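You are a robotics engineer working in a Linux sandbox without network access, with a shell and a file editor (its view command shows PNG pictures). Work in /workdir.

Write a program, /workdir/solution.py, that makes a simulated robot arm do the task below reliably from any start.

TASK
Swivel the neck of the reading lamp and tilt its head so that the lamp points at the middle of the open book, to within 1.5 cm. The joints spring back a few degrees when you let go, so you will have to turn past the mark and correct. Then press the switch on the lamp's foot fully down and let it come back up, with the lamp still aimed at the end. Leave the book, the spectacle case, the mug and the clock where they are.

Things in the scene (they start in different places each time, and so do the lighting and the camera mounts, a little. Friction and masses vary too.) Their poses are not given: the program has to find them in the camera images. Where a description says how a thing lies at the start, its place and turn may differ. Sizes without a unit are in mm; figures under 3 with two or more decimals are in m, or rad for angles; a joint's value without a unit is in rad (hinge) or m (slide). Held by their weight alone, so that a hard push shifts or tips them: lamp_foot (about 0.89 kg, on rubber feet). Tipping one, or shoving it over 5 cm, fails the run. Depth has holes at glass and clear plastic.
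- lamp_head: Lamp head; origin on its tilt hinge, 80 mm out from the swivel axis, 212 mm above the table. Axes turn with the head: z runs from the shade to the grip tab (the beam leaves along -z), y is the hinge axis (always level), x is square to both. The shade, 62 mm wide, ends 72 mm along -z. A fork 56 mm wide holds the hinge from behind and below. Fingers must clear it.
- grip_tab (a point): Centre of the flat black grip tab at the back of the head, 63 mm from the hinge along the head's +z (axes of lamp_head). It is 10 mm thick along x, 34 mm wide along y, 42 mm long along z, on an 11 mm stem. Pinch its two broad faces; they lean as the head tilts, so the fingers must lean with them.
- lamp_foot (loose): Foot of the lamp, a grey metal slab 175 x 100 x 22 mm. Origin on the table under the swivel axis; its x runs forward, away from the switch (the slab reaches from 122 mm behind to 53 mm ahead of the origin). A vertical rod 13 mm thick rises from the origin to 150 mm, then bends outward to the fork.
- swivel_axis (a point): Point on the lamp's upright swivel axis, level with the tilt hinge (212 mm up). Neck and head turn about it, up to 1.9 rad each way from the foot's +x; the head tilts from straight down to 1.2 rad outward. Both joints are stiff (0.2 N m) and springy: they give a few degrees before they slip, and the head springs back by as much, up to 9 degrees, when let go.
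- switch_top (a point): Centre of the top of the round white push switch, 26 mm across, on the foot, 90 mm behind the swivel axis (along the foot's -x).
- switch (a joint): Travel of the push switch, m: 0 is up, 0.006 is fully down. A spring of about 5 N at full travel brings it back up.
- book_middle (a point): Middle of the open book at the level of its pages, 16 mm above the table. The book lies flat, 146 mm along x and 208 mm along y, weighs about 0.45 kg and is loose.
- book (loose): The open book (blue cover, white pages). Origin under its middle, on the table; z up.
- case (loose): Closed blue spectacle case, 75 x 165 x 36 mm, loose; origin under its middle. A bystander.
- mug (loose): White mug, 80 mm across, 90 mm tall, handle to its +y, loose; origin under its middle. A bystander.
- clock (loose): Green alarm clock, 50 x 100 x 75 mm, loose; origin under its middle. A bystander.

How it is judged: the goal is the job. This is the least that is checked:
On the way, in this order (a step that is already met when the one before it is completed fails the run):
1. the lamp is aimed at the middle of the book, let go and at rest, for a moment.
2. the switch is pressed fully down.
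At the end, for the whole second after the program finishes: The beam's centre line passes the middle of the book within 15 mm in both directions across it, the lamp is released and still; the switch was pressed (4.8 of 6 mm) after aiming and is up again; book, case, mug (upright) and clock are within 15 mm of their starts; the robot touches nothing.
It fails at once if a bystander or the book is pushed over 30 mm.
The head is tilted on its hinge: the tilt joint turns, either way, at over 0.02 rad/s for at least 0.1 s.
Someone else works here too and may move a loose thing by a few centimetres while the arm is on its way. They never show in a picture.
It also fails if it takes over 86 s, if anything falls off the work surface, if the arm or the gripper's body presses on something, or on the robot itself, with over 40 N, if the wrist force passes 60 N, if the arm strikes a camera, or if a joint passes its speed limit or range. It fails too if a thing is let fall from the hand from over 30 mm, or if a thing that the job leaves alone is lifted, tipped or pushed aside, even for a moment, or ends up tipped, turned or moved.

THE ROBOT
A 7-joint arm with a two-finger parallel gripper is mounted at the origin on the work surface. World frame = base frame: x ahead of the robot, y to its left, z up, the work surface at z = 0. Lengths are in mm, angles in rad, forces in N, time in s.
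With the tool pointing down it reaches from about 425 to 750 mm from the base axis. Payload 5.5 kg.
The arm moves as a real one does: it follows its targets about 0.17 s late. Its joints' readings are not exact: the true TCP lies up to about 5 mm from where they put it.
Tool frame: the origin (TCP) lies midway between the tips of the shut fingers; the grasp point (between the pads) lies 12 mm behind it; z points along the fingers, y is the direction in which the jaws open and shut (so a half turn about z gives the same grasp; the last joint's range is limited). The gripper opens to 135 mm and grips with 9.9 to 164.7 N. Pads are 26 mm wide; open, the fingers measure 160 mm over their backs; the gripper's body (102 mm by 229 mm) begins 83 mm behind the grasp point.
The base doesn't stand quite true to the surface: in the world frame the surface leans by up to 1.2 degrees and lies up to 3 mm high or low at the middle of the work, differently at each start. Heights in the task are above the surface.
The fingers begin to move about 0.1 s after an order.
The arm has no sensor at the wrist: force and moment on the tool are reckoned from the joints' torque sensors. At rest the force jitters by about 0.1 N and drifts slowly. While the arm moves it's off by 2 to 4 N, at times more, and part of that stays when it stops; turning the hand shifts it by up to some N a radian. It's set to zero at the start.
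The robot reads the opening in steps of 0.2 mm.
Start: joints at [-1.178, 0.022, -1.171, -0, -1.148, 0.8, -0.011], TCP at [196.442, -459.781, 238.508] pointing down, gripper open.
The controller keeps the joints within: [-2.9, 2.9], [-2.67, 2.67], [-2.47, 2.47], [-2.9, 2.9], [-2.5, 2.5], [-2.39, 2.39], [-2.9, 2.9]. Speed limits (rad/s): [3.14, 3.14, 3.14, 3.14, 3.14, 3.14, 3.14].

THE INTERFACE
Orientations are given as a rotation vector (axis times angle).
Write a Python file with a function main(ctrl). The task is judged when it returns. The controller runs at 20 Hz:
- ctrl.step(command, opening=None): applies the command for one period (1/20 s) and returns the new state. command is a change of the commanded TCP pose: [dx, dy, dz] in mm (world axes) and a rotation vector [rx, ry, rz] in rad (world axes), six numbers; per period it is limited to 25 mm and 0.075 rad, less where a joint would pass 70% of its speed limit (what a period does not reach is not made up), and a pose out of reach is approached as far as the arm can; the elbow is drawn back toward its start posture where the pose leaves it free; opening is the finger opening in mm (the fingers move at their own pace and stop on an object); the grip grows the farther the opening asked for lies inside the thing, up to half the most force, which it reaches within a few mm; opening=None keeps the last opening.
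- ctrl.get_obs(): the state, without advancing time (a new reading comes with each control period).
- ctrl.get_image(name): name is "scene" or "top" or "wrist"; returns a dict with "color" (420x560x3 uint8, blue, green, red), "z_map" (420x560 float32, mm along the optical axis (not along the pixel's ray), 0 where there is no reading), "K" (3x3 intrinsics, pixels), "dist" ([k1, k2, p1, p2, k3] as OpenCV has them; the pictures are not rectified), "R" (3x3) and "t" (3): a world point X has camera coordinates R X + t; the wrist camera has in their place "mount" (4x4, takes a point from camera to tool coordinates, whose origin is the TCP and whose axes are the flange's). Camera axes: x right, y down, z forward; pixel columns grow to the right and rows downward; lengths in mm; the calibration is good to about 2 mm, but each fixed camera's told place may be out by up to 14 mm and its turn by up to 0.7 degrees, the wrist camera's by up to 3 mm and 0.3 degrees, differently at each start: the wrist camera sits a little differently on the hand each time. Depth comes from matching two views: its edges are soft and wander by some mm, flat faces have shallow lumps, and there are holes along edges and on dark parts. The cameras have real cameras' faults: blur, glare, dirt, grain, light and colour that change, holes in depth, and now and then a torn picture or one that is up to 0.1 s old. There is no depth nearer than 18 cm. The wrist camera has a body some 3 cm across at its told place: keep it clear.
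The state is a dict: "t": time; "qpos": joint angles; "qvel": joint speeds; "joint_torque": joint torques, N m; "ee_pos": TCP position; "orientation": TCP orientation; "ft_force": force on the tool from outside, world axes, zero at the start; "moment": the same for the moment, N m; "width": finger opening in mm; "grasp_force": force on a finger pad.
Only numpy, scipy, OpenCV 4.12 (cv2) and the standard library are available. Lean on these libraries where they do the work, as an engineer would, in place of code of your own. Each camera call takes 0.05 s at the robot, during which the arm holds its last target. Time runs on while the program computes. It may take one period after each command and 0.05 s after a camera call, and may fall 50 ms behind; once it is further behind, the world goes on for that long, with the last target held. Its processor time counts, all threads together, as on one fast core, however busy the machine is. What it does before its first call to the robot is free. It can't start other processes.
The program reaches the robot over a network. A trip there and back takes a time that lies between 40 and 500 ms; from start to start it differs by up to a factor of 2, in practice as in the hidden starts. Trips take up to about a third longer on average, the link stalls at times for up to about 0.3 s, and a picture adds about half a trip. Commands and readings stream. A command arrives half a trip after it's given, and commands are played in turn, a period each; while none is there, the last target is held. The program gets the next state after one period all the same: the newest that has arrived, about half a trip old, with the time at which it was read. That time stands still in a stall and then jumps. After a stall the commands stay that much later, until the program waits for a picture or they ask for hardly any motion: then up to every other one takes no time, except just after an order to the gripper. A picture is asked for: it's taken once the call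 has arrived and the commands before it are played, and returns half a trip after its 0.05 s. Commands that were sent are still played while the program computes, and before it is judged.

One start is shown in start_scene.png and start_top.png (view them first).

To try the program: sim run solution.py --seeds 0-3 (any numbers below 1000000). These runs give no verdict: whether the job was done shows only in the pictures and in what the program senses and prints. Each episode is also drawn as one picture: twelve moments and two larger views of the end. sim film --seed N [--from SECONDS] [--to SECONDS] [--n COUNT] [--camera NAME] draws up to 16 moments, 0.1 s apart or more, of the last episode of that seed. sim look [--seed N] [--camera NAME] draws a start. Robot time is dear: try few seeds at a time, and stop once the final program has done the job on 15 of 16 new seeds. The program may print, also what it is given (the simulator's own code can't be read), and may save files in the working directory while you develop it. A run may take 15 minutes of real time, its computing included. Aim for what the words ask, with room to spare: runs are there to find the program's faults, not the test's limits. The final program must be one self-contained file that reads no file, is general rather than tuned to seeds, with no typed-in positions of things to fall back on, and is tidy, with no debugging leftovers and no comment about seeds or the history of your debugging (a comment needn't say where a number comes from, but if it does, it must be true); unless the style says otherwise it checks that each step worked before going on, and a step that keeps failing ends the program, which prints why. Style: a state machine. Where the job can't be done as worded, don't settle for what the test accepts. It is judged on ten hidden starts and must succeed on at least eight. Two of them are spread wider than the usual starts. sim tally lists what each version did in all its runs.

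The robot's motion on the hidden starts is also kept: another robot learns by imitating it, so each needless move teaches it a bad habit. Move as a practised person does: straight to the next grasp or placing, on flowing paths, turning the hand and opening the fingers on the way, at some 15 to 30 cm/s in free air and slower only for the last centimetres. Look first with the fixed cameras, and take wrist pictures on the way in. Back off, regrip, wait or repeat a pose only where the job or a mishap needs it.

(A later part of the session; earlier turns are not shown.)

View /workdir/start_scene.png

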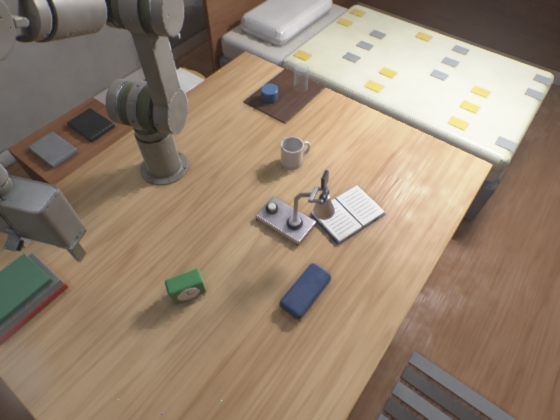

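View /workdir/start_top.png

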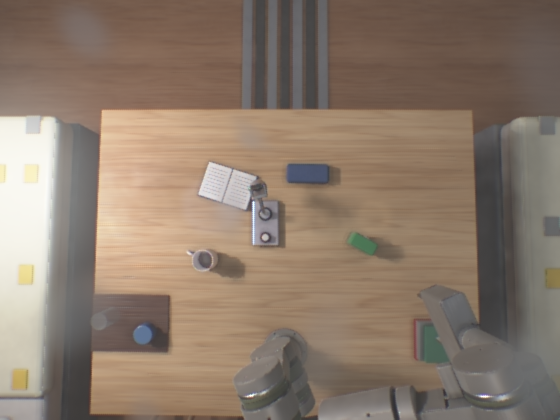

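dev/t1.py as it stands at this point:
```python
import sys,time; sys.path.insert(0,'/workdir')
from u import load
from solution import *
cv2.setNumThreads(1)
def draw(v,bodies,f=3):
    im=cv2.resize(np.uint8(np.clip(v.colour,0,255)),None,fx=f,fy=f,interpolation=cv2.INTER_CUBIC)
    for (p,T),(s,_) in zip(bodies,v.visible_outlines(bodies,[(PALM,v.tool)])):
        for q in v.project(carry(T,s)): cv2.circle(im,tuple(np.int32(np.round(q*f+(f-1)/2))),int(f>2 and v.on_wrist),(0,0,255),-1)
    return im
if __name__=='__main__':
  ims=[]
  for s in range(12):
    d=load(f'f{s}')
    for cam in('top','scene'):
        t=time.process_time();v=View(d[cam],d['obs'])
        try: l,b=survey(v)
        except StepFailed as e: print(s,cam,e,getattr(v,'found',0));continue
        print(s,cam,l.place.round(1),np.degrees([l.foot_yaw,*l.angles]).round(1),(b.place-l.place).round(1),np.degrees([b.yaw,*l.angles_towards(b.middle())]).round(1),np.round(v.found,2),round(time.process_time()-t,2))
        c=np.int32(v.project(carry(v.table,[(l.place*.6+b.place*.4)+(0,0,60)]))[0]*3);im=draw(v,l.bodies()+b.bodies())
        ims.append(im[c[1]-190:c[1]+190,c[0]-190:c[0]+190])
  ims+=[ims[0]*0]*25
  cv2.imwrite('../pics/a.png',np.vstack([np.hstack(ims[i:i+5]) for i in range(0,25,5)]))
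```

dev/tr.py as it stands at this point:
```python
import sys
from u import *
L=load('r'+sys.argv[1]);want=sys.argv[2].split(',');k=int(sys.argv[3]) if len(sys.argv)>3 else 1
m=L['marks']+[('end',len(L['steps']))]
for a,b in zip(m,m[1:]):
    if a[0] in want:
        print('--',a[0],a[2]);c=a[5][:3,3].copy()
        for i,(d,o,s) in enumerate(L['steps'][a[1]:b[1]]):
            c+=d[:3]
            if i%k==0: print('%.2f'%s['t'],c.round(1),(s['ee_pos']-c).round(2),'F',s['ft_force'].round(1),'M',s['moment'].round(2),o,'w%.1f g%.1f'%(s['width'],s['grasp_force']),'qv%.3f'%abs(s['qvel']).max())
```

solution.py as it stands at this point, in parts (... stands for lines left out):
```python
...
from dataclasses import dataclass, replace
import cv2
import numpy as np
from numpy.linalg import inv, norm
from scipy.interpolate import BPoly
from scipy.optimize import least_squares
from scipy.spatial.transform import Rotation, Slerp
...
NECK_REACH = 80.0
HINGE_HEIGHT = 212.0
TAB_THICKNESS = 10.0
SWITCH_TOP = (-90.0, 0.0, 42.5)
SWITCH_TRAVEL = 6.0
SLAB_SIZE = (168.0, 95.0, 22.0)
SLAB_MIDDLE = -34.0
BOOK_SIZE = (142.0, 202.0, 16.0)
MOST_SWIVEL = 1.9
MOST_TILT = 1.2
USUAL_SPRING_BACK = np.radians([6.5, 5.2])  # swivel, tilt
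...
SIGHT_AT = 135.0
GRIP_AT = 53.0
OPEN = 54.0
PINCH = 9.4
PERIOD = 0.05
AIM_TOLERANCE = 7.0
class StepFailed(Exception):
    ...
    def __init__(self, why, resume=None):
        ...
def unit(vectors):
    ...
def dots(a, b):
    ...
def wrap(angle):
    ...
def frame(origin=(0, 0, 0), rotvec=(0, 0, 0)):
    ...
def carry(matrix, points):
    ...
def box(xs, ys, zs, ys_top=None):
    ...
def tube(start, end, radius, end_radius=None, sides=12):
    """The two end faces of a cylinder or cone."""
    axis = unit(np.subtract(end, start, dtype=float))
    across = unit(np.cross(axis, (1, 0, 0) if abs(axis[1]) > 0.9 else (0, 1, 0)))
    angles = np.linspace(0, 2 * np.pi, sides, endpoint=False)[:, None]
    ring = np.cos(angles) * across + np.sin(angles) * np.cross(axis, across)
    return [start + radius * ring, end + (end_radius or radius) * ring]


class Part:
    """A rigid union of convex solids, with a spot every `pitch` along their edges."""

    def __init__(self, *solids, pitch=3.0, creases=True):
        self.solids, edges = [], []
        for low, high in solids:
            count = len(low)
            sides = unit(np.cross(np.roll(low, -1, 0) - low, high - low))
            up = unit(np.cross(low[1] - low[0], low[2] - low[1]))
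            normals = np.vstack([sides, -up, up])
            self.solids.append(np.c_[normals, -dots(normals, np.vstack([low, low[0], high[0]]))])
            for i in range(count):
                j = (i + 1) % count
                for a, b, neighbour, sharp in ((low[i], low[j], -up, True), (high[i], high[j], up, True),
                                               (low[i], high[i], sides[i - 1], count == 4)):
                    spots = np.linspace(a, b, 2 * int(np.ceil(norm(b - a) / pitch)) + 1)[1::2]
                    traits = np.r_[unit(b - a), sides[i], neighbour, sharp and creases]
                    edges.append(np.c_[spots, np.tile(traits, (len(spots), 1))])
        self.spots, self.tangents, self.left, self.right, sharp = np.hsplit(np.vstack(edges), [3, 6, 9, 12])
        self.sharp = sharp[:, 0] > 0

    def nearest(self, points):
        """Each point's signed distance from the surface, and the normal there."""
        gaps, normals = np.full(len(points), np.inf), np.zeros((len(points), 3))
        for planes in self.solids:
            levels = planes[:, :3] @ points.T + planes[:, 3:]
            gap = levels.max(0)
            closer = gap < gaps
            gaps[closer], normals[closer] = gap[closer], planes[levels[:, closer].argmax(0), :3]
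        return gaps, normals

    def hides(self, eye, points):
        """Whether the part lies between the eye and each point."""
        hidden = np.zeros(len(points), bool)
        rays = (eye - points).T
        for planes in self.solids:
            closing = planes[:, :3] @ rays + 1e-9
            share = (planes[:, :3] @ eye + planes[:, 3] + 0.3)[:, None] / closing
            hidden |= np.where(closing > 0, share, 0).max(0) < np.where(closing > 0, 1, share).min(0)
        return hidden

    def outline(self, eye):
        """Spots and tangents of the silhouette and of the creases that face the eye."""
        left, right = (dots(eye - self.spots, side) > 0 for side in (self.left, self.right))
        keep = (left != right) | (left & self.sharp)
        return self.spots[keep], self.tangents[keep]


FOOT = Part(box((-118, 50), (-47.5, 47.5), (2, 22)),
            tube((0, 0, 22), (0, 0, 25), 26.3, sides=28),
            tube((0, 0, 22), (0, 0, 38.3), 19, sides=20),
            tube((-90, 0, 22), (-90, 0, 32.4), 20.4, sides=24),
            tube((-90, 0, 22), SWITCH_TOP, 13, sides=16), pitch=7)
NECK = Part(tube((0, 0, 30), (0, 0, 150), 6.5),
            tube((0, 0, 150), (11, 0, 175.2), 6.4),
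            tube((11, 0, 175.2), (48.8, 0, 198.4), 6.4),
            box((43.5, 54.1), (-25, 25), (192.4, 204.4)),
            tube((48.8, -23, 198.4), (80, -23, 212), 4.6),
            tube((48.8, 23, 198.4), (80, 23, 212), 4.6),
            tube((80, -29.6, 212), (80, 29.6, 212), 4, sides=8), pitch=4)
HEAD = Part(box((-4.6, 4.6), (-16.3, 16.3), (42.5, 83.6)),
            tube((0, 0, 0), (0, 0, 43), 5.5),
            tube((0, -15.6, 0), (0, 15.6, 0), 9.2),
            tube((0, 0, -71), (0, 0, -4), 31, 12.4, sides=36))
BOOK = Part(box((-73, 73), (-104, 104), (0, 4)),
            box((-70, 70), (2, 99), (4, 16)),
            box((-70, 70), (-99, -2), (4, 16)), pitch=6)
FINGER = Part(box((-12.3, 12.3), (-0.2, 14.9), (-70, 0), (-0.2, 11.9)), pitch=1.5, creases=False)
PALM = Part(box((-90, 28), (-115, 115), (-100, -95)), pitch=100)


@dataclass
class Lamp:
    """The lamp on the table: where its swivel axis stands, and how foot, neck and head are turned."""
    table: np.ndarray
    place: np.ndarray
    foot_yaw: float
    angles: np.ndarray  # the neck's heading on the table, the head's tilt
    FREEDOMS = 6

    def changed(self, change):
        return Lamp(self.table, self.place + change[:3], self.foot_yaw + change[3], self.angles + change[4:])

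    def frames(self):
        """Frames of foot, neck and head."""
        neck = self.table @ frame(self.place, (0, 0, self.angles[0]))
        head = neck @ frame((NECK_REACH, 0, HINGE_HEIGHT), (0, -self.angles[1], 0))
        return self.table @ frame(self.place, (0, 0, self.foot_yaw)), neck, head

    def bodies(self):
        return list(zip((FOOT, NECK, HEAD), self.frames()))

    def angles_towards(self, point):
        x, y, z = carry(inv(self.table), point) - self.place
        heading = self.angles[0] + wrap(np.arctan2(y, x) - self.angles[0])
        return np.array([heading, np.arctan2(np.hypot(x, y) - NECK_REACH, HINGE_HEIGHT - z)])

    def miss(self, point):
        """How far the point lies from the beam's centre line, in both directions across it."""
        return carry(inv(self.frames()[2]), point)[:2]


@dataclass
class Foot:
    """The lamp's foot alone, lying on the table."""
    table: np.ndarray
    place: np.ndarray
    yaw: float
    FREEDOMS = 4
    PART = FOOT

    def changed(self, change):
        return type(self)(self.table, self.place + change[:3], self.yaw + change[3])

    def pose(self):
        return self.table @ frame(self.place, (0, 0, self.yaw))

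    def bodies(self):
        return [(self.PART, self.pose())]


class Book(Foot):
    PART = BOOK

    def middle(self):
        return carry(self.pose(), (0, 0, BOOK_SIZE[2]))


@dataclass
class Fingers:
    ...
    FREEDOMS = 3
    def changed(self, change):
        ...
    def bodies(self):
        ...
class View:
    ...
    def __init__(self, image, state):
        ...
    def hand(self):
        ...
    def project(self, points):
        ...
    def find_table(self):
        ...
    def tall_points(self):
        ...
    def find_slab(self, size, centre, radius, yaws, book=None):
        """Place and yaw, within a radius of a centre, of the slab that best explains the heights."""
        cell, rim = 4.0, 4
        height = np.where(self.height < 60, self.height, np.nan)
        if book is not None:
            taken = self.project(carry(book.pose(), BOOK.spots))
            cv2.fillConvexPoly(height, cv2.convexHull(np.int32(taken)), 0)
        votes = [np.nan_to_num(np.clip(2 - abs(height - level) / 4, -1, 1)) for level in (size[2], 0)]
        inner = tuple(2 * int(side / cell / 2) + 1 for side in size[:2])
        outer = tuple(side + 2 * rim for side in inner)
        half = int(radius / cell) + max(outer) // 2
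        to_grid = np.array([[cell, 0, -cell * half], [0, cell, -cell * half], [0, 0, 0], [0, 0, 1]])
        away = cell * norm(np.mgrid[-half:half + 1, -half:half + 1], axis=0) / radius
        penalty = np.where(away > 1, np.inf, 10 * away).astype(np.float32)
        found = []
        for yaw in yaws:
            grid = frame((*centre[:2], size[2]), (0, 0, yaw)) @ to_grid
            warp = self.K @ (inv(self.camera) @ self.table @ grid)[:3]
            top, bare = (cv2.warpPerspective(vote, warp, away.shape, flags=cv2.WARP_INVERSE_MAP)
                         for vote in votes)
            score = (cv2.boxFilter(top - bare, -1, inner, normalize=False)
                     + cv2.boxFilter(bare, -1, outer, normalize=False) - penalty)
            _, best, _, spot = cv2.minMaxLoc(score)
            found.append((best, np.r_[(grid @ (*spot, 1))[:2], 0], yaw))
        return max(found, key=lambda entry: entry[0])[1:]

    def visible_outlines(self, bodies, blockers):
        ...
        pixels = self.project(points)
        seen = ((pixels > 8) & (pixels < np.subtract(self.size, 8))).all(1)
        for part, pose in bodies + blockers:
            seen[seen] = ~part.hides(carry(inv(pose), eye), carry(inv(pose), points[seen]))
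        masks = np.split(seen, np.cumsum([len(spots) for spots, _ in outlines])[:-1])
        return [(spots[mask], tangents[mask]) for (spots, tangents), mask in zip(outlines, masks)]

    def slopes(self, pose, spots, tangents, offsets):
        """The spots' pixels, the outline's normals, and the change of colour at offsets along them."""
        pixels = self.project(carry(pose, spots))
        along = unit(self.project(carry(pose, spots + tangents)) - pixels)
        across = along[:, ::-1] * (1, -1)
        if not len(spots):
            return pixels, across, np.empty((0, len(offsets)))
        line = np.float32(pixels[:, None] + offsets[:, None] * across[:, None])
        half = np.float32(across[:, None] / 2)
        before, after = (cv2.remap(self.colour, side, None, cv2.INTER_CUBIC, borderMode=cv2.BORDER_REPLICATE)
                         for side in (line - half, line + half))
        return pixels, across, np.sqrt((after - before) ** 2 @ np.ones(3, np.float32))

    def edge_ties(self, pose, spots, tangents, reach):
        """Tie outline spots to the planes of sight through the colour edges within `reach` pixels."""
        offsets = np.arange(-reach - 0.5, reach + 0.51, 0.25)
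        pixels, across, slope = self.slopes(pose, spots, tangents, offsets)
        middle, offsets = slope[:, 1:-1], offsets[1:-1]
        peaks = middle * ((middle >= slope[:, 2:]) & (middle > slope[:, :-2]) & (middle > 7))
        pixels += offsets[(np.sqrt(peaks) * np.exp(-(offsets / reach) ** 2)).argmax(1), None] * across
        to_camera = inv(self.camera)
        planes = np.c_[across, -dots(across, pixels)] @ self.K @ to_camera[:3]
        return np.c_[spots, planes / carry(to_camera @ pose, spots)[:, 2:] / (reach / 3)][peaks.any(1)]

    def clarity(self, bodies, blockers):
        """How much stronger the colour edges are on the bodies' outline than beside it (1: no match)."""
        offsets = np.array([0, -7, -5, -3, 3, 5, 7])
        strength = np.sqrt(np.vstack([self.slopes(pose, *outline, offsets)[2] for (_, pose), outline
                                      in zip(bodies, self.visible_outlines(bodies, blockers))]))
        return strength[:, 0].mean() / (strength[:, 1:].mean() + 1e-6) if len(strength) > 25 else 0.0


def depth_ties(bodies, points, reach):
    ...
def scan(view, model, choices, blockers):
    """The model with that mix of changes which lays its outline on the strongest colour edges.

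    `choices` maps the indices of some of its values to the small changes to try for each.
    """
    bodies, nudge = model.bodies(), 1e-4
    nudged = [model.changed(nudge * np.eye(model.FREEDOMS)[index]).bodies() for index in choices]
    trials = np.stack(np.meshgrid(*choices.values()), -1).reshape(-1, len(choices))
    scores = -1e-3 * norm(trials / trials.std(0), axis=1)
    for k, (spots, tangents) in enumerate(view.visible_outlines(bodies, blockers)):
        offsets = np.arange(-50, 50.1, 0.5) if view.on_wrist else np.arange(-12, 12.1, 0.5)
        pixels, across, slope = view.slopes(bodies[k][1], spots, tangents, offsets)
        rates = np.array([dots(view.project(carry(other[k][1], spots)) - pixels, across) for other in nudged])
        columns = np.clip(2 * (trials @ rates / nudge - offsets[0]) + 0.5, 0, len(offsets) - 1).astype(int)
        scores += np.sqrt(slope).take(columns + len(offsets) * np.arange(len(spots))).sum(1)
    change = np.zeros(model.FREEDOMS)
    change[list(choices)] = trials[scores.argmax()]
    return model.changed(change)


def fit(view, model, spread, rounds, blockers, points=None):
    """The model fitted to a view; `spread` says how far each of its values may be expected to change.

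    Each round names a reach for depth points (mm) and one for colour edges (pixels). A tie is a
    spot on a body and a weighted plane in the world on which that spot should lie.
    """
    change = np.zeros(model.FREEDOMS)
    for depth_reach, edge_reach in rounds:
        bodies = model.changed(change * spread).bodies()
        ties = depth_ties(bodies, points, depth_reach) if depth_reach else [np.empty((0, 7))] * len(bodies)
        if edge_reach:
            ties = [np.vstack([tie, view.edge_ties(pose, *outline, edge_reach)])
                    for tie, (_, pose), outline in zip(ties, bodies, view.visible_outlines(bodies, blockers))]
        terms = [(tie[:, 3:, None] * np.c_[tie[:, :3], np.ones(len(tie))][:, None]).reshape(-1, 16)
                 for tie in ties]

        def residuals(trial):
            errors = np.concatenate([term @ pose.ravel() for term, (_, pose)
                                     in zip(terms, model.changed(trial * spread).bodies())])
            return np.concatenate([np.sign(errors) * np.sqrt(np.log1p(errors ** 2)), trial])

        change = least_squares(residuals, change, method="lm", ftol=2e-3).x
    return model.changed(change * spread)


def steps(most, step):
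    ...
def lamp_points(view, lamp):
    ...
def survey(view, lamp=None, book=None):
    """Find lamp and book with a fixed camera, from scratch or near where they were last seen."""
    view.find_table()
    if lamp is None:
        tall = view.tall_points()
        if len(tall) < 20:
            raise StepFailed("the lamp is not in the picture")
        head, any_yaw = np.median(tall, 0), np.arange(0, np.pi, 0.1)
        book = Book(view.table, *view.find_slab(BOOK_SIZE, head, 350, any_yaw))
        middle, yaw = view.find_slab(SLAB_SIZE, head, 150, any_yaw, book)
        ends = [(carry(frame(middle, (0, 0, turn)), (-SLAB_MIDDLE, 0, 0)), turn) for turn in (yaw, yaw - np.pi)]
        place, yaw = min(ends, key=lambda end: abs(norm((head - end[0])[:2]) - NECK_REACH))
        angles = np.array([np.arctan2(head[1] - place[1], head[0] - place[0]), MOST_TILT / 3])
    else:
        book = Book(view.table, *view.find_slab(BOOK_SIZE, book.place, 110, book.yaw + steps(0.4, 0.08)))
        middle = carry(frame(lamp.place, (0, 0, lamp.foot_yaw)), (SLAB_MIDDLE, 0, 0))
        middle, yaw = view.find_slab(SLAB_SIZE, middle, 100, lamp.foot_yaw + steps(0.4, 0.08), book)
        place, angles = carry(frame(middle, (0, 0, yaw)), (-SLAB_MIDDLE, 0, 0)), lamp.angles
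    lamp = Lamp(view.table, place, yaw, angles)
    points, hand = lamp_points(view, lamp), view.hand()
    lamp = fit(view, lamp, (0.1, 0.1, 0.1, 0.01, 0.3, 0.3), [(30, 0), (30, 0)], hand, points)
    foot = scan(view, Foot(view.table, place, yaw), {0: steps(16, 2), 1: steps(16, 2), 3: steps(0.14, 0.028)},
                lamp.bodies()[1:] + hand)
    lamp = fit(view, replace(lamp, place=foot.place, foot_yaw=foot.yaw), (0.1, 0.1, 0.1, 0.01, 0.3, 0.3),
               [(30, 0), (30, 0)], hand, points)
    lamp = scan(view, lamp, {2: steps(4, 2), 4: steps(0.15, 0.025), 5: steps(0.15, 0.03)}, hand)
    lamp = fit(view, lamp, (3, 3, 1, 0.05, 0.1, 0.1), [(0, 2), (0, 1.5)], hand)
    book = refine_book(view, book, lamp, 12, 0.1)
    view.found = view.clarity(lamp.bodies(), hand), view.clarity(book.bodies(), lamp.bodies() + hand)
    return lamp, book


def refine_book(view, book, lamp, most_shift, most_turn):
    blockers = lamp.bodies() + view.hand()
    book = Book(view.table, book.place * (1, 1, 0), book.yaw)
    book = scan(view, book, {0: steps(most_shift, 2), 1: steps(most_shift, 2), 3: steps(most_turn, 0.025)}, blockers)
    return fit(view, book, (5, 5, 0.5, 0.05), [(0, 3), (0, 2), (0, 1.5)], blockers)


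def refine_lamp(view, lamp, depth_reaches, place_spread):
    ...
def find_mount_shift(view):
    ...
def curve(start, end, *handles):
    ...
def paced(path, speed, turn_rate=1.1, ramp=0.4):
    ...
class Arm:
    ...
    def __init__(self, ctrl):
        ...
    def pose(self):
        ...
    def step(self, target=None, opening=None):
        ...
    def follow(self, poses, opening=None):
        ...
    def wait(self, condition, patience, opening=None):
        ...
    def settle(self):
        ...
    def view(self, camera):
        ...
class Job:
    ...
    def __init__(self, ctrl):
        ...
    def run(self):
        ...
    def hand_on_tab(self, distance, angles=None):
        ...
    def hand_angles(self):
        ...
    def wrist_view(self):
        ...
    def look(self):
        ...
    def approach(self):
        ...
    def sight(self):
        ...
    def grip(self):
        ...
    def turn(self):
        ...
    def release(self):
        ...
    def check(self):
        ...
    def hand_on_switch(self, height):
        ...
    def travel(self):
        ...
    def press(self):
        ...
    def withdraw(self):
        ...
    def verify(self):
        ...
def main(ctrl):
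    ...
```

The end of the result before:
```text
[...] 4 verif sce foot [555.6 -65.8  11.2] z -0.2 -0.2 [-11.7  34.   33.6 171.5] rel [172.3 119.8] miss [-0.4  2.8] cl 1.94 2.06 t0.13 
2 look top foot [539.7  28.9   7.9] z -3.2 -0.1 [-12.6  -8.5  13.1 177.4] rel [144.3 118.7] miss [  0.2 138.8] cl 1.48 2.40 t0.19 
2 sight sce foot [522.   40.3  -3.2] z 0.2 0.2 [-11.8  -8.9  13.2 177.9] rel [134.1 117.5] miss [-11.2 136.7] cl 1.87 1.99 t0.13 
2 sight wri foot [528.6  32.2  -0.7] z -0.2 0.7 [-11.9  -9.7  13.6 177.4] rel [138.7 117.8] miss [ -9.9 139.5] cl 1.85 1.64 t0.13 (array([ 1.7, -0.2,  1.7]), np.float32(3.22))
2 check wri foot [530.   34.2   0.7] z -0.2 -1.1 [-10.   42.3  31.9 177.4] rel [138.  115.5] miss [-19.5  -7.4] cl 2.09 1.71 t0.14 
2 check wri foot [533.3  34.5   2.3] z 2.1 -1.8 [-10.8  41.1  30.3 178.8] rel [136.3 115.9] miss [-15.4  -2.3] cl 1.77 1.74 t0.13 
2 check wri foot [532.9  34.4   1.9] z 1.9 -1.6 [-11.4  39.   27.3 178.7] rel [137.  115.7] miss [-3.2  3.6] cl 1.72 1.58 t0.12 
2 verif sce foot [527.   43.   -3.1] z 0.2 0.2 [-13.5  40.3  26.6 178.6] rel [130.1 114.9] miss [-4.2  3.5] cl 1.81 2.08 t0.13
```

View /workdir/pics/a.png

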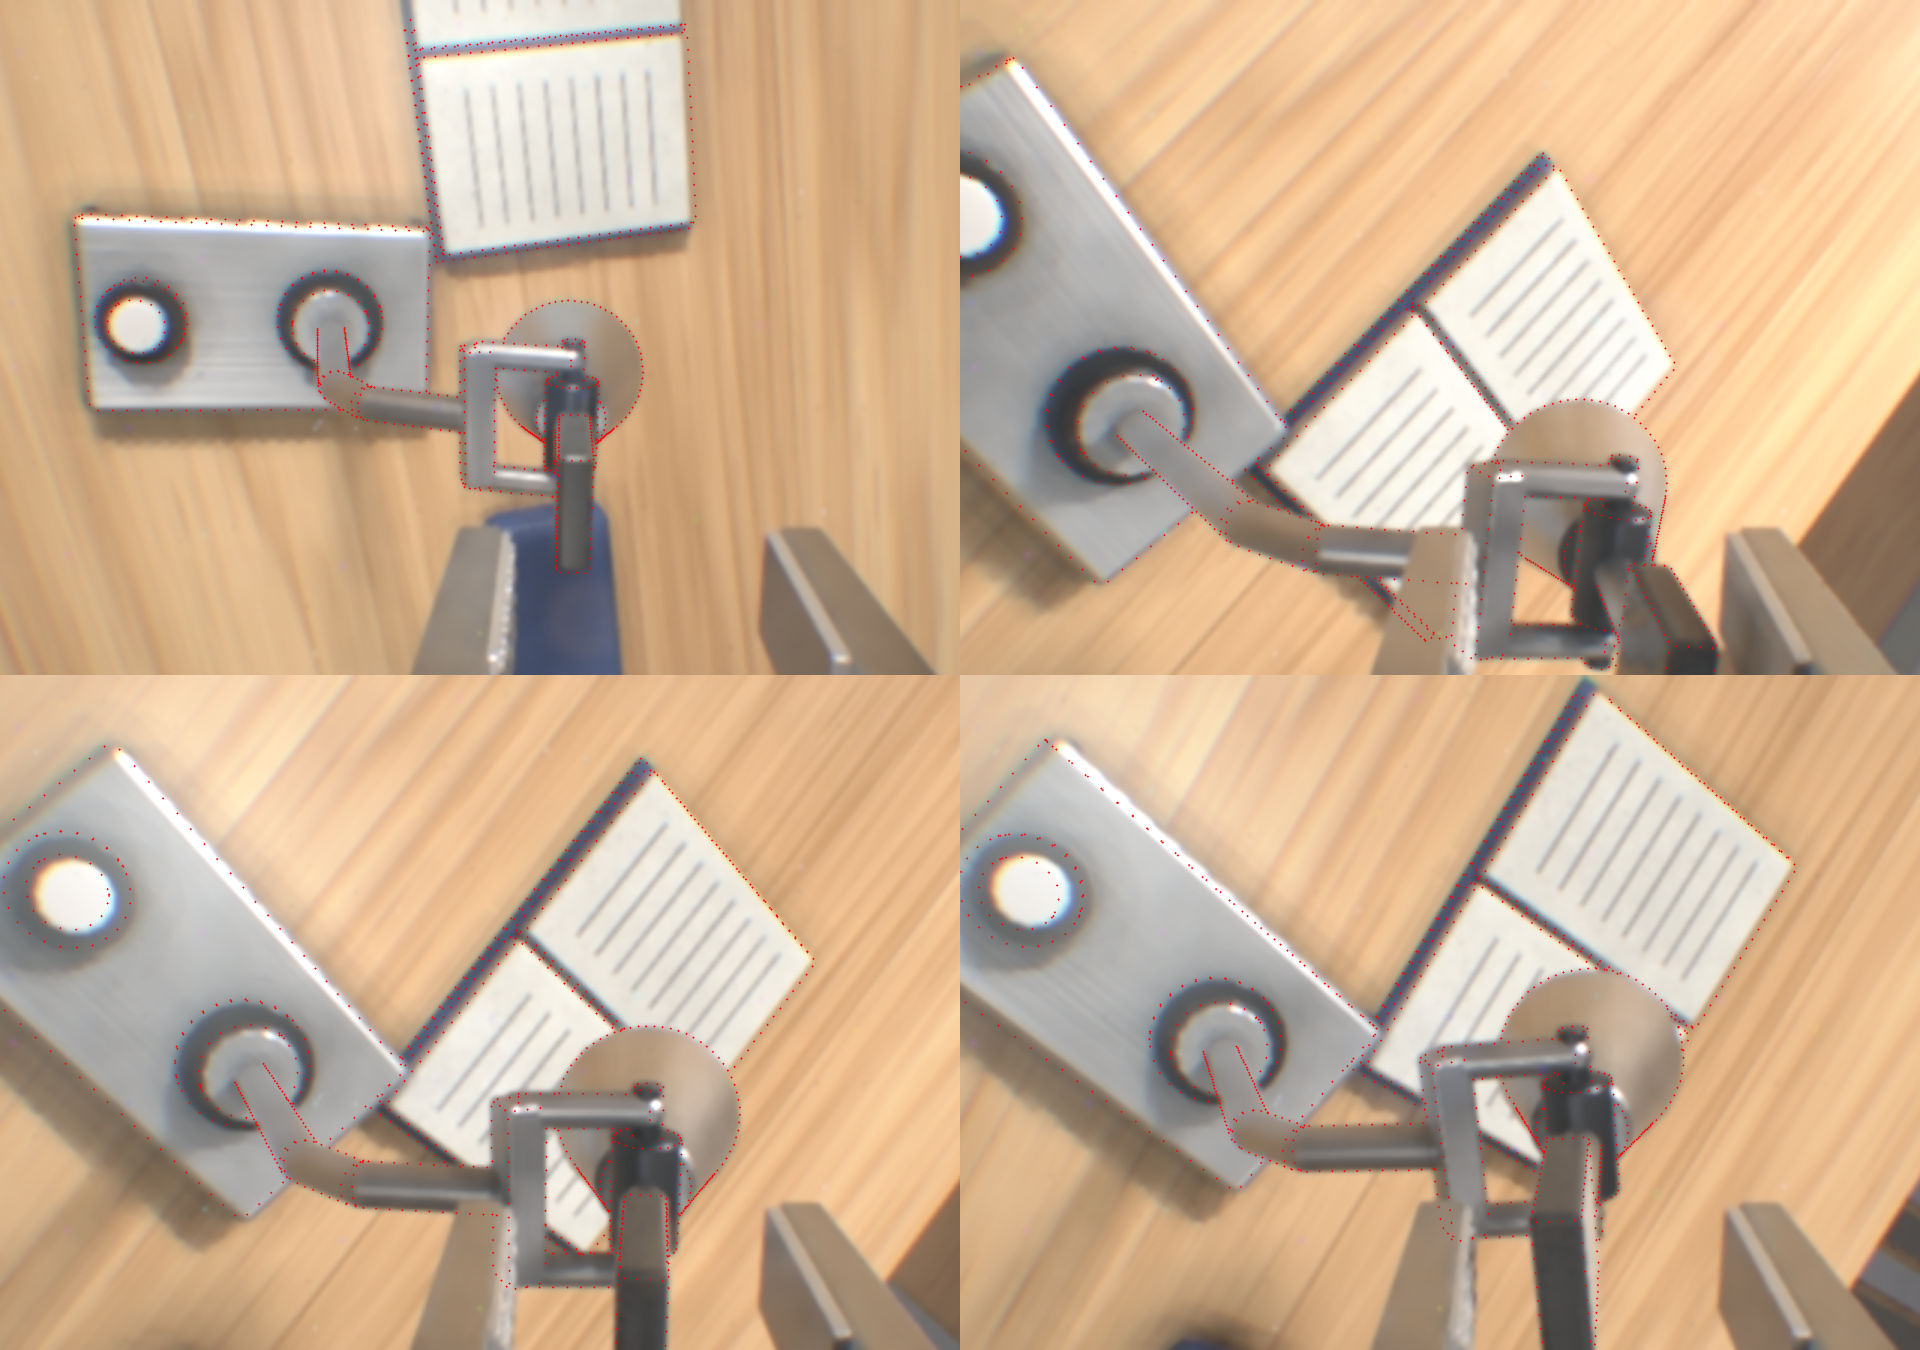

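```bash
cd /workdir; python3 - <<'E'
s=open('solution.py').read()
s=s.replace('''    """A rigid union of convex solids, with a spot every `pitch` along their edges."""

    def __init__(self, *solids, pitch=3.0, creases=True):
''','''    """A rigid union of convex solids, with a spot every `pitch` along their edges.

    `contrast` is 1 for a part that looks brighter than its surroundings, -1 for a darker one, else 0.
    """

    def __init__(self, *solids, pitch=3.0, creases=True, contrast=0):
        self.contrast = contrast
''')
s=s.replace('''        return self.spots[keep], self.tangents[keep]''','''        return self.spots[keep], np.where(left[keep, None], -1, 1) * self.tangents[keep]''')
s=s.replace("traits = np.r_[unit(b - a), sides[i]","traits = np.r_[unit(np.cross(sides[i], neighbour)), sides[i]")
s=s.replace('''"""Spots and tangents of the silhouette and of the creases that face the eye."""''','''"""Spots and tangents of the silhouette (clockwise) and of the creases that face the eye."""''')
a=s.index("BOOK = Part(");b=s.index("FINGER = ")
s=s[:a]+'''COVER = Part(box((-73, 73), (-104, 104), (0, 4)), pitch=12, creases=False, contrast=-1)
PAGES = Part(box((-70, 70), (2, 99), (15.9, 16)), box((-70, 70), (-99, -2), (15.9, 16)),
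             pitch=5, creases=False, contrast=1)
PAGE_BLOCK = Part(box((-69, 69), (-98, 98), (4, 15.5)), pitch=100)
'''+s[b:]
s=s.replace('''    PART = BOOK

''','''    def bodies(self):
        pose = self.pose()
        return [(COVER, pose), (PAGES, pose)]

''').replace("    PART = FOOT\n","").replace("self.PART","FOOT").replace("BOOK.spots","COVER.spots")
s=s.replace("def slopes(self, pose, spots","def slopes(self, body, spots").replace('''        pixels = self.project(carry(pose, spots))
        along''','''        part, pose = body
        pixels = self.project(carry(pose, spots))
        along''').replace('''        return pixels, across, np.sqrt((after''','''        if part.contrast:
            return pixels, across, np.maximum((before - after) @ np.full(3, part.contrast / np.sqrt(3)), 0)
        return pixels, across, np.sqrt((after''')
s=s.replace("def edge_ties(self, pose,","def edge_ties(self, body,").replace("self.slopes(pose, spots, tangents, offsets)","self.slopes(body, spots, tangents, offsets)").replace("to_camera @ pose, spots","to_camera @ body[1], spots")
s=s.replace("self.slopes(pose, *outline, offsets)[2] for (_, pose), outline","self.slopes(body, *outline, offsets)[2] for body, outline").replace("view.slopes(bodies[k][1],","view.slopes(bodies[k],")
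s=s.replace("view.edge_ties(pose, *outline","view.edge_ties(body, *outline").replace("for tie, (_, pose), outline in","for tie, body, outline in")
s=s.replace("{2: steps(4, 2), 4:","{4:").replace("(3, 3, 1, 0.05, 0.1, 0.1)","(3, 3, 0.5, 0.05, 0.1, 0.1)")
s=s.replace('''    blockers = lamp.bodies() + view.hand()
    book = Book(view.table, book.place * (1, 1, 0), book.yaw)
    book = scan(view, book, {0: steps(most_shift, 2), 1: steps(most_shift, 2), 3: steps(most_turn, 0.025)}, blockers)
    return fit(view, book, (5, 5, 0.5, 0.05), [(0, 3), (0, 2), (0, 1.5)], blockers)''','''    blockers = lamp.bodies() + view.hand()
    book = Book(view.table, book.place * (1, 1, 0), book.yaw)
    book = scan(view, book, {0: steps(most_shift, 2), 1: steps(most_shift, 2), 3: steps(most_turn, 0.025)}, blockers)
    return fit(view, book, (5, 5, 0.5, 0.05), [(0, 3), (0, 2)], blockers)''')
s=s.replace("PAGE_BLOCK = Part(box((-69, 69), (-98, 98), (4, 15.5)), pitch=100)\n","").replace("(15.9, 16)","(15.3, 16.3)")
open('solution.py','w').write(s)
E
cd dev; export OMP_NUM_THREADS=1 OPENBLAS_NUM_THREADS=1; python3 t1.py; python3 rp.py 0,1,2,3,4; python3 tr.py 2 grip,turn,release 2 | sed -n 17,95p
```

```text
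0 top [516.8 -24.1   0.1] [-14.7  -5.9  15.8] [175.9 143.7  -0.3] [10.5 39.2 36.9] [1.6  7.39] 0.12
0 scene [504.7 -27.   -0.5] [-14.5  -6.6  15.4] [176.9 143.9   0.2] [10.5 39.1 37.1] [2.01 6.99] 0.13
1 top [548.4  11.5  -0.1] [13.8  8.7 10.3] [109.7 194.1  -0.1] [165.7  60.5  36.1] [1.45 9.19] 0.2
1 scene [563.1  -7.8   0.1] [13.2  8.7  9.6] [110.2 193.1  -0.3] [165.8  60.3  35.9] [ 1.9  13.71] 0.12
2 top [539.8  28.9   0.2] [-12.5  -8.6  12.6] [137.2 118.   -0.3] [177.2  40.7  27.2] [1.47 6.51] 0.11
2 scene [521.8  40.6   0.1] [-11.6  -9.   13.3] [139.2 117.6  -0.2] [-2.9 40.2 27.5] [1.88 8.11] 0.12
3 top [519.2  28.8   0.2] [ 1.3 -8.5  9. ] [ 128.9 -162.3   -0.3] [160.3 -51.5  33. ] [1.54 6.86] 0.11
3 scene [517.9  38.7  -0.2] [ 2.4 -7.5  9.5] [ 131.6 -163.4   -0.1] [160.6 -51.2  33.5] [1.92 8.94] 0.12
4 top [556.  -64.2  -0. ] [-13.3  -8.7  10. ] [175.4 115.1  -0.1] [169.9  33.3  33.5] [1.54 7.97] 0.19
4 scene [555.6 -65.8  -0.3] [-12.1  -9.    9. ] [176.8 116.6   0.1] [170.7  33.4  33.9] [1.94 9.72] 0.14
5 top [499.  126.7  -0.1] [ -6.4 -19.7   2.7] [139.3 125.9  -0.1] [22.  42.1 28.8] [1.5  8.51] 0.11
5 scene [494.1 120.4   0.1] [ -6.1 -16.1   9.2] [138.7 130.   -0.3] [22.7 43.1 29.3] [1.72 7.62] 0.12
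6 top [531.7  -0.5   0.1] [-3.6 10.7 11.2] [  93.8 -153.1   -0.3] [154.9 -58.5  26.9] [1.54 7.21] 0.11
6 scene [538.8   6.7  -0.2] [-3.4  9.2 12.3] [  95.5 -154.5   -0.3] [155.3 -58.3  27.4] [2.01 8.82] 0.12
7 top [546.3 137.5   0.1] [ -7.8 -13.1  14.5] [  92.5 -196.5   -0.3] [170.5 -64.8  35. ] [1.55 7.49] 0.22
7 scene [541.7 143.1  -0.5] [ -8.6 -13.4  15. ] [  90.7 -197.3    0. ] [169.9 -65.3  35. ] [2.04 9.63] 0.17
8 top [514.4  15.9   0.1] [ 7.5 16.5  8.4] [ 138.1 -165.9   -0.2] [  6.5 -50.2  34.7] [1.46 6.99] 0.11
8 scene [530.6  12.9  -0.4] [ 7.8 17.5  9.1] [ 138.9 -164.9   -0. ] [  6.8 -49.9  34.7] [1.95 9.03] 0.26
9 top [577.1  54.8   0.4] [ 7.5 12.8 15.7] [ 154.3 -177.    -0.3] [  3.9 -48.9  38.3] [ 1.58 10.32] 0.11
9 scene [556.1  57.    0.1] [ 8.3 14.2 15.6] [ 156.2 -175.9   -0.4] [  4.1 -48.4  38.3] [1.89 9.26] 0.13
10 top [519.1  -0.6   0.1] [-11.1  -9.5   6.6] [ 113.  -202.3   -0.1] [ 15.8 -60.8  37.7] [1.57 6.96] 0.12
10 scene [528.9   6.3  -0.1] [-10.5 -10.    5.9] [ 114.3 -203.    -0.2] [ 15.9 -60.6  38. ] [1.9  7.09] 0.12
11 top [527.3  18.5   0.3] [10.2  1.3  9.6] [ 136.6 -135.8   -0.3] [  6.9 -44.8  29.8] [1.4  6.36] 0.16
11 scene [530.3   9.9  -0. ] [10.7  2.8 10.3] [ 137.9 -136.    -0.1] [  7.  -44.6  30.1] [1.85 8.51] 0.19
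0 look top foot [516.9 -24.   10.3] z 0.2 -0.2 [-14.6  -5.5  15.7  10.7] rel [176.2 143.8] miss [ 25.5 160. ] cl 1.60 7.45 t0.18 
0 sight sce foot [504.7 -27.1  20.6] z -0.5 -0.2 [-14.6  -6.8  15.5  10.6] rel [177.4 144.2] miss [ 24.  164.1] cl 1.98 7.07 t0.13 
0 sight wri foot [508.2 -20.9   2.9] z 0.9 -0.3 [-14.2  -6.4  15.8  10.9] rel [176.5 145.6] miss [ 22.4 164.4] cl 2.07 8.99 t0.14 (array([ 1.3, -0.8,  1.1]), np.float32(3.26))
0 check wri foot [510.5 -22.3   5.2] z 0.9 -0.7 [-14.4  36.8  37.   11.2] rel [176.8 146. ] miss [ 0.1 11.1] cl 2.12 6.57 t0.11 
0 check wri foot [512.7 -24.3   4.9] z 0.9 -0.7 [-14.7  40.7  36.9  11. ] rel [174.8 147.8] miss [ 0.6 -2.1] cl 2.32 6.37 t0.10 
1 look top foot [548.8  11.5 -12.5] z 0.1 -0.1 [ 13.9   8.7  10.2 165.8] rel [109.1 194.2] miss [ 21.7 175.5] cl 1.45 9.08 t0.16 
1 sight sce foot [563.   -8.   -4.1] z 0.1 -0.3 [ 13.5   8.7   9.6 165.7] rel [110.1 193.1] miss [ 24.5 174.1] cl 1.88 11.81 t0.13 
1 sight wri foot [558.3  -4.   -1.1] z 0.5 -0.2 [ 13.    8.4  10.1 165.8] rel [107.5 194.5] miss [ 19.6 176.6] cl 1.82 5.74 t0.14 (array([0.6, 2.3, 2. ]), np.float32(3.63))
1 check wri foot [559.8  -3.6   1.3] z 0.3 -1.2 [ 14.1  60.6  38.8 165.8] rel [113.  193.5] miss [-11.7  -3.5] cl 2.29 3.86 t0.11 
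1 check wri foot [559.5  -2.9   0.9] z 0.6 -1.7 [ 13.1  60.7  38.5 165.6] rel [109.9 194.1] miss [-11.6  -0.8] cl 2.24 4.01 t0.11 
1 check wri foot [559.4  -2.8   0.6] z 0.7 -1.7 [ 13.   60.8  36.1 165.6] rel [109.8 194.1] miss [-1.5 -1. ] cl 2.22 4.20 t0.13 
1 verif sce foot [563.2  -8.2  -3.7] z 0.3 -0.3 [ 13.6  61.4  36.1 165.7] rel [110.  193.3] miss [-0.9 -3.9] cl 1.80 12.60 t0.15 
2 look top foot [539.2  29.   11.2] z 0.1 -0.2 [-12.5  -8.6  13.1 177.3] rel [137.8 117.9] miss [ -6.9 137.2] cl 1.48 6.51 t0.16 
2 sight sce foot [521.9  40.6  -3.4] z 0.0 -0.1 [-11.7  -8.9  13.3 177.2] rel [138.9 117.5] miss [ -7.4 137.7] cl 1.87 8.09 t0.13 
2 sight wri foot [528.6  32.2  -0.7] z -0.2 -0.0 [-11.9  -9.7  13.6 177.3] rel [139.4 117.6] miss [ -9.4 139.3] cl 1.85 5.94 t0.12 (array([ 1.7, -0.2,  1.7]), np.float32(3.22))
2 check wri foot [529.9  34.3   0.7] z -0.2 -1.0 [-10.1  42.3  31.9 177.3] rel [138.3 115.4] miss [-19.4  -7.7] cl 2.09 5.00 t0.12 
2 check wri foot [533.3  34.5   2.3] z 2.2 -1.2 [-10.8  41.1  30.3 178.7] rel [136.7 116.1] miss [-14.7  -2.4] cl 1.77 4.53 t0.14 
2 check wri foot [532.9  34.4   1.9] z 1.9 -0.8 [-11.5  39.   27.3 178.7] rel [137.1 116.4] miss [-2.4  4.1] cl 1.72 4.41 t0.11 
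2 verif sce foot [526.9  43.1  -3.2] z 0.1 -0.2 [-13.6  40.2  26.5 179.1] rel [136.1 115.4] miss [0.3 0.3] cl 1.81 8.54 t0.13 
3 look top foot [519.7  28.8   3.1] z 0.4 -0.1 [  1.3  -8.7   7.9 160.3] rel [ 128.8 -162.4] miss [  44.  -141.2] cl 1.56 6.92 t0.18 
3 sight sce foot [517.4  38.8  -8.9] z -0.2 -0.3 [  2.7  -7.5   9.5 160.7] rel [ 131.7 -163.4] miss [  38.4 -144.9] cl 1.89 9.09 t0.13 
3 sight wri foot [518.3  46.8  -1.8] z 0.2 -1.0 [  4.8  -7.7   9.6 160.2] rel [ 130.6 -163.2] miss [  37.2 -144.2] cl 1.92 8.37 t0.09 (array([-0.7,  0.2,  2.4]), np.float32(3.92))
3 check wri foot [518.3  41.1  -3.6] z 0.2 -1.2 [  0.5 -50.8  32.6 160. ] rel [ 129.8 -160.8] miss [ 0.2 -1.1] cl 2.04 5.00 t0.07 
3 verif sce foot [519.5  36.7  -8.7] z 0.0 -0.3 [ -1.5 -51.   31.1 160.6] rel [ 129.7 -161.2] miss [ 7.  -0.5] cl 1.89 8.88 t0.09 
4 look top foot [555.8 -64.   -7. ] z -0.1 -0.1 [-13.2  -9.5   9.3 169.9] rel [175.6 115. ] miss [ 41.5 142.4] cl 1.53 7.88 t0.12 
4 sight sce foot [555.3 -65.7  10.7] z -0.3 -0.2 [-12.1  -9.3   9.1 170.8] rel [176.8 117. ] miss [ 43.7 143.9] cl 1.92 9.24 t0.11 
4 sight wri foot [566.7 -62.1   2.9] z 0.9 -0.2 [-12.3  -9.6   9.4 170.5] rel [176.2 116.7] miss [ 41.1 144.5] cl 1.97 6.91 t0.09 (array([-1.1,  0.1, -1.5]), np.float32(3.08))
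4 check wri foot [568.8 -62.2   5.4] z 1.0 -1.1 [-12.3  33.2  34.2 170.6] rel [177.2 117.2] miss [-1.7  0.9] cl 2.07 5.58 t0.07 
4 verif sce foot [555.7 -66.   11.4] z -0.1 -0.2 [-12.1  34.   33.6 170.9] rel [176.6 116.7] miss [ 1.2 -2.2] cl 1.93 9.11 t0.09 
5.48 [593.2  15.8 263.7] [ 0.34 -0.22  0.22] F [-1.  -0.9  2. ] M [ 0.05  0.22 -0.07] None w11.3 g0.1 qv0.003
5.58 [593.2  15.8 263.7] [ 0.4  -0.21  0.19] F [-0.8 -1.   2. ] M [-0.08  0.22 -0.06] None w9.9 g21.0 qv0.002
-- turn 5.575
5.62 [593.2  15.8 263.7] [ 0.39 -0.24  0.17] F [-0.9 -1.2  2.3] M [-0.11  0.19 -0.05] None w9.9 g21.8 qv0.002
5.73 [593.1  16.1 263.7] [ 0.54 -0.6   0.22] F [-0.8 -1.3  2.6] M [-0.12  0.13 -0.05] None w9.9 g21.8 qv0.000
5.83 [592.8  17.3 263.6] [ 0.77 -1.75  0.29] F [-0.6 -1.3  3.1] M [-0.13  0.05 -0.06] None w9.9 g21.8 qv0.001
5.93 [592.4  19.5 263.4] [ 1.18 -4.01  0.44] F [-0.5 -1.2  3.2] M [-0.13  0.02 -0.05] None w9.9 g21.8 qv0.019
6.03 [591.7  22.8 263.2] [ 1.96 -6.75  0.62] F [-0.8 -1.7  2. ] M [-0.25  0.26 -0.07] None w9.9 g21.8 qv0.125
6.13 [590.7  26.3 263. ] [ 3.13 -8.81  0.81] F [-1.3 -2.3  0.5] M [-0.25  0.62 -0.13] None w9.9 g21.9 qv0.228
6.22 [589.4  29.8 262.7] [  4.53 -10.63   1.  ] F [-1.6 -2.6 -1.7] M [-0.17  1.21 -0.19] None w9.9 g22.1 qv0.353
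6.33 [587.8  33.2 262.4] [  5.72 -11.07   1.14] F [-0.3 -3.9 -1.9] M [-0.1   1.25 -0.33] None w9.9 g21.9 qv0.493
6.42 [586.   36.5 262. ] [  6.88 -11.4    1.52] F [-0.7 -2.6 -1.2] M [ 0.01  1.07 -0.35] None w9.9 g22.0 qv0.569
6.53 [584.   39.7 261.6] [  7.84 -11.09   1.92] F [-1.5 -3.  -1.3] M [ 0.12  1.   -0.42] None w9.9 g22.1 qv0.626
6.63 [581.9  42.7 261.1] [  8.45 -10.52   2.3 ] F [-0.9 -2.   0.1] M [ 0.06  0.92 -0.37] None w9.9 g22.2 qv0.673
6.73 [579.7  45.6 260.5] [  9.09 -10.2    2.73] F [ 0.9 -1.9 -0.2] M [ 0.08  0.97 -0.35] None w9.9 g22.1 qv0.713
6.83 [577.4  48.3 259.8] [ 9.68 -9.89  3.17] F [ 1.2 -1.9  1.5] M [ 0.12  0.77 -0.36] None w9.9 g21.9 qv0.751
6.93 [575.   51.  259.1] [10.25 -9.57  3.62] F [ 1.1 -1.   1.9] M [ 0.12  0.61 -0.32] None w9.9 g21.8 qv0.788
7.01 [572.6  53.5 258.4] [11.32 -9.92  4.17] F [ 1.4 -1.6  3.6] M [ 0.23  0.4  -0.34] None w9.9 g21.8 qv0.816
7.13 [570.   55.8 257.6] [11.46 -8.88  4.57] F [ 1.9 -0.5  4.3] M [ 0.3   0.17 -0.29] None w9.9 g21.7 qv0.856
7.23 [567.4  58.  256.7] [12.11 -8.49  5.05] F [ 1.3 -0.4  5.4] M [ 0.45 -0.15 -0.3 ] None w9.9 g21.7 qv0.883
7.33 [564.6  60.  255.8] [12.79 -8.07  5.53] F [2.2 0.6 6.2] M [ 0.53 -0.33 -0.27] None w9.9 g21.9 qv0.904
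7.43 [561.7  61.8 254.9] [13.49 -7.61  6.  ] F [3.5 1.  8.3] M [ 0.75 -0.57 -0.27] None w9.9 g21.9 qv0.913
7.53 [558.8  63.4 254. ] [14.79 -7.43  6.48] F [2.4 0.9 7.9] M [ 0.86 -0.33 -0.23] None w9.9 g21.9 qv0.914
7.63 [556.1  64.7 253.1] [16.6  -7.43  6.75] F [1.3 0.8 5.3] M [ 0.75  0.42 -0.19] None w9.9 g23.4 qv0.906
7.73 [553.6  65.8 252.3] [15.86 -6.87  7.77] F [0.7 1.  1.4] M [ 0.31  1.17 -0.12] None w9.9 g23.5 qv0.885
7.83 [552.1  66.5 251.5] [14.07 -6.22  8.69] F [0.4 1.3 1.1] M [ 0.15  1.19 -0.09] None w9.9 g23.0 qv0.804
7.93 [551.4  67.  250.7] [12.25 -5.21  9.01] F [1.2 0.6 2.5] M [ 0.3   0.98 -0.15] None w9.9 g22.6 qv0.621
8.03 [550.9  67.3 249.9] [10.81 -4.41  9.32] F [2.1 1.  4. ] M [ 0.46  0.71 -0.15] None w9.9 g22.2 qv0.402
8.13 [550.5  67.5 249.2] [ 9.77 -3.74  9.47] F [2.9 1.9 8.8] M [ 1.07 -0.18 -0.2 ] None w9.9 g22.4 qv0.223
8.23 [550.3  67.6 248.6] [ 9.22 -2.87  9.54] F [ 3.5  2.2 11.1] M [ 1.48 -0.82 -0.23] None w9.9 g22.7 qv0.085
-- release 8.2333
8.28 [550.3  67.6 248.6] [ 9.11 -2.72  9.34] F [ 3.7  2.2 12.2] M [ 1.66 -1.   -0.24] 54.0 w9.9 g23.6 qv0.060
8.38 [550.3  67.6 248.6] [ 8.8  -2.27  8.67] F [ 4.5  2.6 14.9] M [ 2.05 -1.58 -0.26] None w9.9 g27.3 qv0.025
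8.48 [550.3  67.6 248.6] [ 8.47 -1.77  7.94] F [ 5.8  2.6 17.4] M [ 2.43 -2.08 -0.35] None w10.2 g30.3 qv0.013
8.58 [550.3  67.6 248.6] [ 7.08 -1.37  6.18] F [ 1.6 -1.1  1.3] M [-0.62  0.49 -0.18] None w21.2 g0.6 qv0.023
8.68 [550.3  67.6 248.6] [ 5.19 -0.44  5.02] F [ 1. -1.  1.] M [-0.69  0.76 -0.04] None w38.5 g0.0 qv0.050
-- grip 9.25
9.29 [551.3  67.8 249.2] [-0.36 -0.03 -0.27] F [ 1.2 -0.8  0.9] M [-0.72  0.75 -0.05] None w53.9 g0.0 qv0.003
9.40 [554.   67.2 250.3] [-3.22  0.46 -1.55] F [ 1.1 -0.6  1. ] M [-0.72  0.76 -0.04] None w53.9 g0.0 qv0.003
9.50 [562.   65.5 254. ] [-11.31   2.05  -5.55] F [ 1.  -0.6  1.4] M [-0.68  0.73 -0.03] None w53.9 g0.0 qv0.014
9.59 [566.8  63.7 257.7] [-16.81   3.31 -11.47] F [-0.9 -0.6  0.3] M [-0.82  0.84  0.04] None w53.9 g0.0 qv0.237
9.62 [566.6  63.  259.1] [-16.59   4.06 -13.41] F [-1.1 -0.4  0.4] M [-0.8   0.83  0.05] None w53.9 g0.0 qv0.292
9.79 [566.4  62.9 259.3] [-10.07   2.02 -10.37] F [-1.   0.5  0.2] M [-0.76  0.52  0.05] None w53.9 g0.0 qv0.461
9.90 [566.4  62.9 259.3] [-9.22  1.5  -9.74] F [-1.1 -0.  -0.9] M [-0.71  0.61  0.02] None w53.9 g0.0 qv0.399
9.99 [566.4  62.9 259.3] [ -9.71   1.46 -10.95] F [-0.9 -0.3 -0.4] M [-0.66  0.68  0.01] None w53.9 g0.0 qv0.287
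10.10 [566.4  62.9 259.3] [-7.07  0.07 -9.7 ] F [-0.6 -0.4 -1.5] M [-0.73  0.69  0.01] None w53.3 g0.0 qv0.122
10.20 [566.4  62.9 259.3] [-4.25 -0.13 -6.17] F [-0.6 -0.6 -1.4] M [-0.66  0.67  0.  ] None w38.5 g0.0 qv0.048
10.30 [566.4  62.9 259.3] [-2.71  0.   -3.7 ] F [-0.5 -0.5 -0.4] M [-0.45  0.5   0.  ] None w19.0 g0.6 qv0.021
10.39 [566.4  62.9 259.3] [-1.49  0.06 -1.95] F [-0.1  0.1  0.1] M [-0.32  0.39  0.02] None w10.8 g0.8 qv0.013
-- turn 10.4417
10.50 [566.5  62.9 259.4] [-0.85  0.19 -0.92] F [ 0.   0.6 -0.3] M [-0.07  0.32  0.05] None w9.9 g23.2 qv0.006
10.59 [566.8  63.  259.7] [-1.26  0.28 -1.12] F [-0.1  0.3 -1.2] M [-0.18  0.48  0.05] None w9.9 g22.9 qv0.003
10.70 [567.6  63.3 260.3] [-2.04  0.01 -1.63] F [ 0.3  0.6 -1.3] M [-0.22  0.5   0.05] None w9.9 g22.6 qv0.005
10.80 [568.9  64.  261.3] [-3.18 -1.19 -2.61] F [ 0.2  0.7 -0.7] M [-0.08  0.49  0.06] None w9.9 g21.8 qv0.022
10.90 [570.4  65.1 262.4] [-4.25 -2.52 -2.38] F [-1.9 -1.2 -9. ] M [-1.27  2.07  0.1 ] None w9.9 g21.4 qv0.097
11.00 [571.6  66.1 262.8] [-3.13 -4.11 -0.65] F [-2.  -1.8 -8.4] M [-1.09  1.98  0.05] None w9.9 g21.3 qv0.226
11.10 [571.6  66.9 262.5] [-1.59 -4.09  0.84] F [-1.  -1.7 -7.6] M [-1.24  1.5  -0.03] None w9.9 g21.5 qv0.349
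11.20 [571.2  67.3 261.8] [ 0.02 -3.72  2.14] F [-1.2 -0.9 -7.2] M [-1.    1.33  0.01] None w9.9 g21.5 qv0.379
11.28 [570.6  67.6 261.1] [ 1.62 -3.57  3.26] F [-1.3 -0.4 -5.9] M [-0.92  1.16  0.04] None w9.9 g21.5 qv0.312
11.40 [569.9  68.  260.5] [ 2.99 -2.87  3.87] F [-0.3 -0.7 -2.8] M [-0.37  0.43 -0.01] None w9.9 g21.7 qv0.164
11.49 [569.3  68.2 260. ] [ 3.79 -1.97  4.07] F [ 0.9 -1.1  0.4] M [ 0.04 -0.19 -0.09] None w9.9 g22.3 qv0.077
-- release 11.4917
11.54 [569.3  68.2 260. ] [ 3.75 -1.48  3.84] F [ 1.5 -0.8  2.4] M [ 0.26 -0.56 -0.11] 54.0 w9.9 g23.3 qv0.047
11.65 [569.3  68.2 260. ] [ 3.51 -0.78  3.42] F [ 2.5 -0.3  5.5] M [ 0.58 -1.04 -0.11] None w9.9 g25.1 qv0.016
11.75 [569.3  68.2 260. ] [ 3.4  -0.69  3.27] F [ 3.1 -0.3  6.7] M [ 0.72 -1.26 -0.12] None w9.9 g26.1 qv0.006
11.85 [569.3  68.2 260. ] [ 2.6  -1.09  2.79] F [ 0.6 -1.3  1.7] M [-0.39  0.48 -0.07] None w16.8 g0.0 qv0.020
11.95 [569.3  68.2 260. ] [ 2.43 -1.46  2.62] F [ 0.6 -1.1  1.6] M [-0.39  0.48 -0.05] None w35.1 g0.0 qv0.001
12.05 [569.3  68.2 260. ] [ 2.19 -1.4   2.17] F [ 0.7 -1.1  0.8] M [-0.43  0.58 -0.05] None w50.8 g0.0 qv0.023
-- grip 12.6
12.65 [568.9  67.4 258.8] [-0.24  0.12 -0.16] F [ 1.2 -1.2  1. ] M [-0.42  0.6  -0.09] None w53.9 g0.0 qv0.001
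12.75 [570.2  66.3 259.1] [-1.67  1.28 -0.51] F [ 1.3 -1.2  1.1] M [-0.41  0.61 -0.09] None w53.9 g0.0 qv0.001
12.84 [572.1  64.5 259.9] [-3.74  3.18 -1.75] F [ 1.1 -1.3  1.9] M [-0.38  0.52 -0.08] None w53.9 g0.0 qv0.022
12.95 [572.2  63.7 260.9] [-5.82  2.94 -4.47] F [ 0.9 -0.6  0.8] M [-0.48  0.71 -0.04] None w53.9 g0.0 qv0.204
13.04 [572.   63.5 261.4] [-4.39  2.8  -4.2 ] F [ 1.1 -0.2 -0.3] M [-0.55  0.63 -0.03] None w53.9 g0.0 qv0.365
13.15 [572.   63.4 261.4] [-3.02  3.01 -2.63] F [-0.5 -1.  -0.1] M [-0.57  0.62 -0.03] 9.4 w53.9 g0.0 qv0.329
13.25 [572.   63.4 261.4] [-2.31  2.77 -1.38] F [-1.1 -0.5 -0.2] M [-0.59  0.64  0.  ] None w53.9 g0.0 qv0.184
13.34 [572.   63.4 261.4] [-1.35  1.91 -0.39] F [-0.7 -0.3 -0.4] M [-0.63  0.66  0.02] None w50.8 g0.0 qv0.082
13.44 [572.   63.4 261.4] [-0.79  0.96  0.08] F [-1.1 -0.5 -0.3] M [-0.61  0.62  0.02] None w33.8 g0.0 qv0.031
13.54 [572.   63.4 261.4] [-0.45  0.59  0.35] F [-1.5 -0.2 -0.2] M [-0.62  0.58  0.04] None w15.0 g0.0 qv0.012
```

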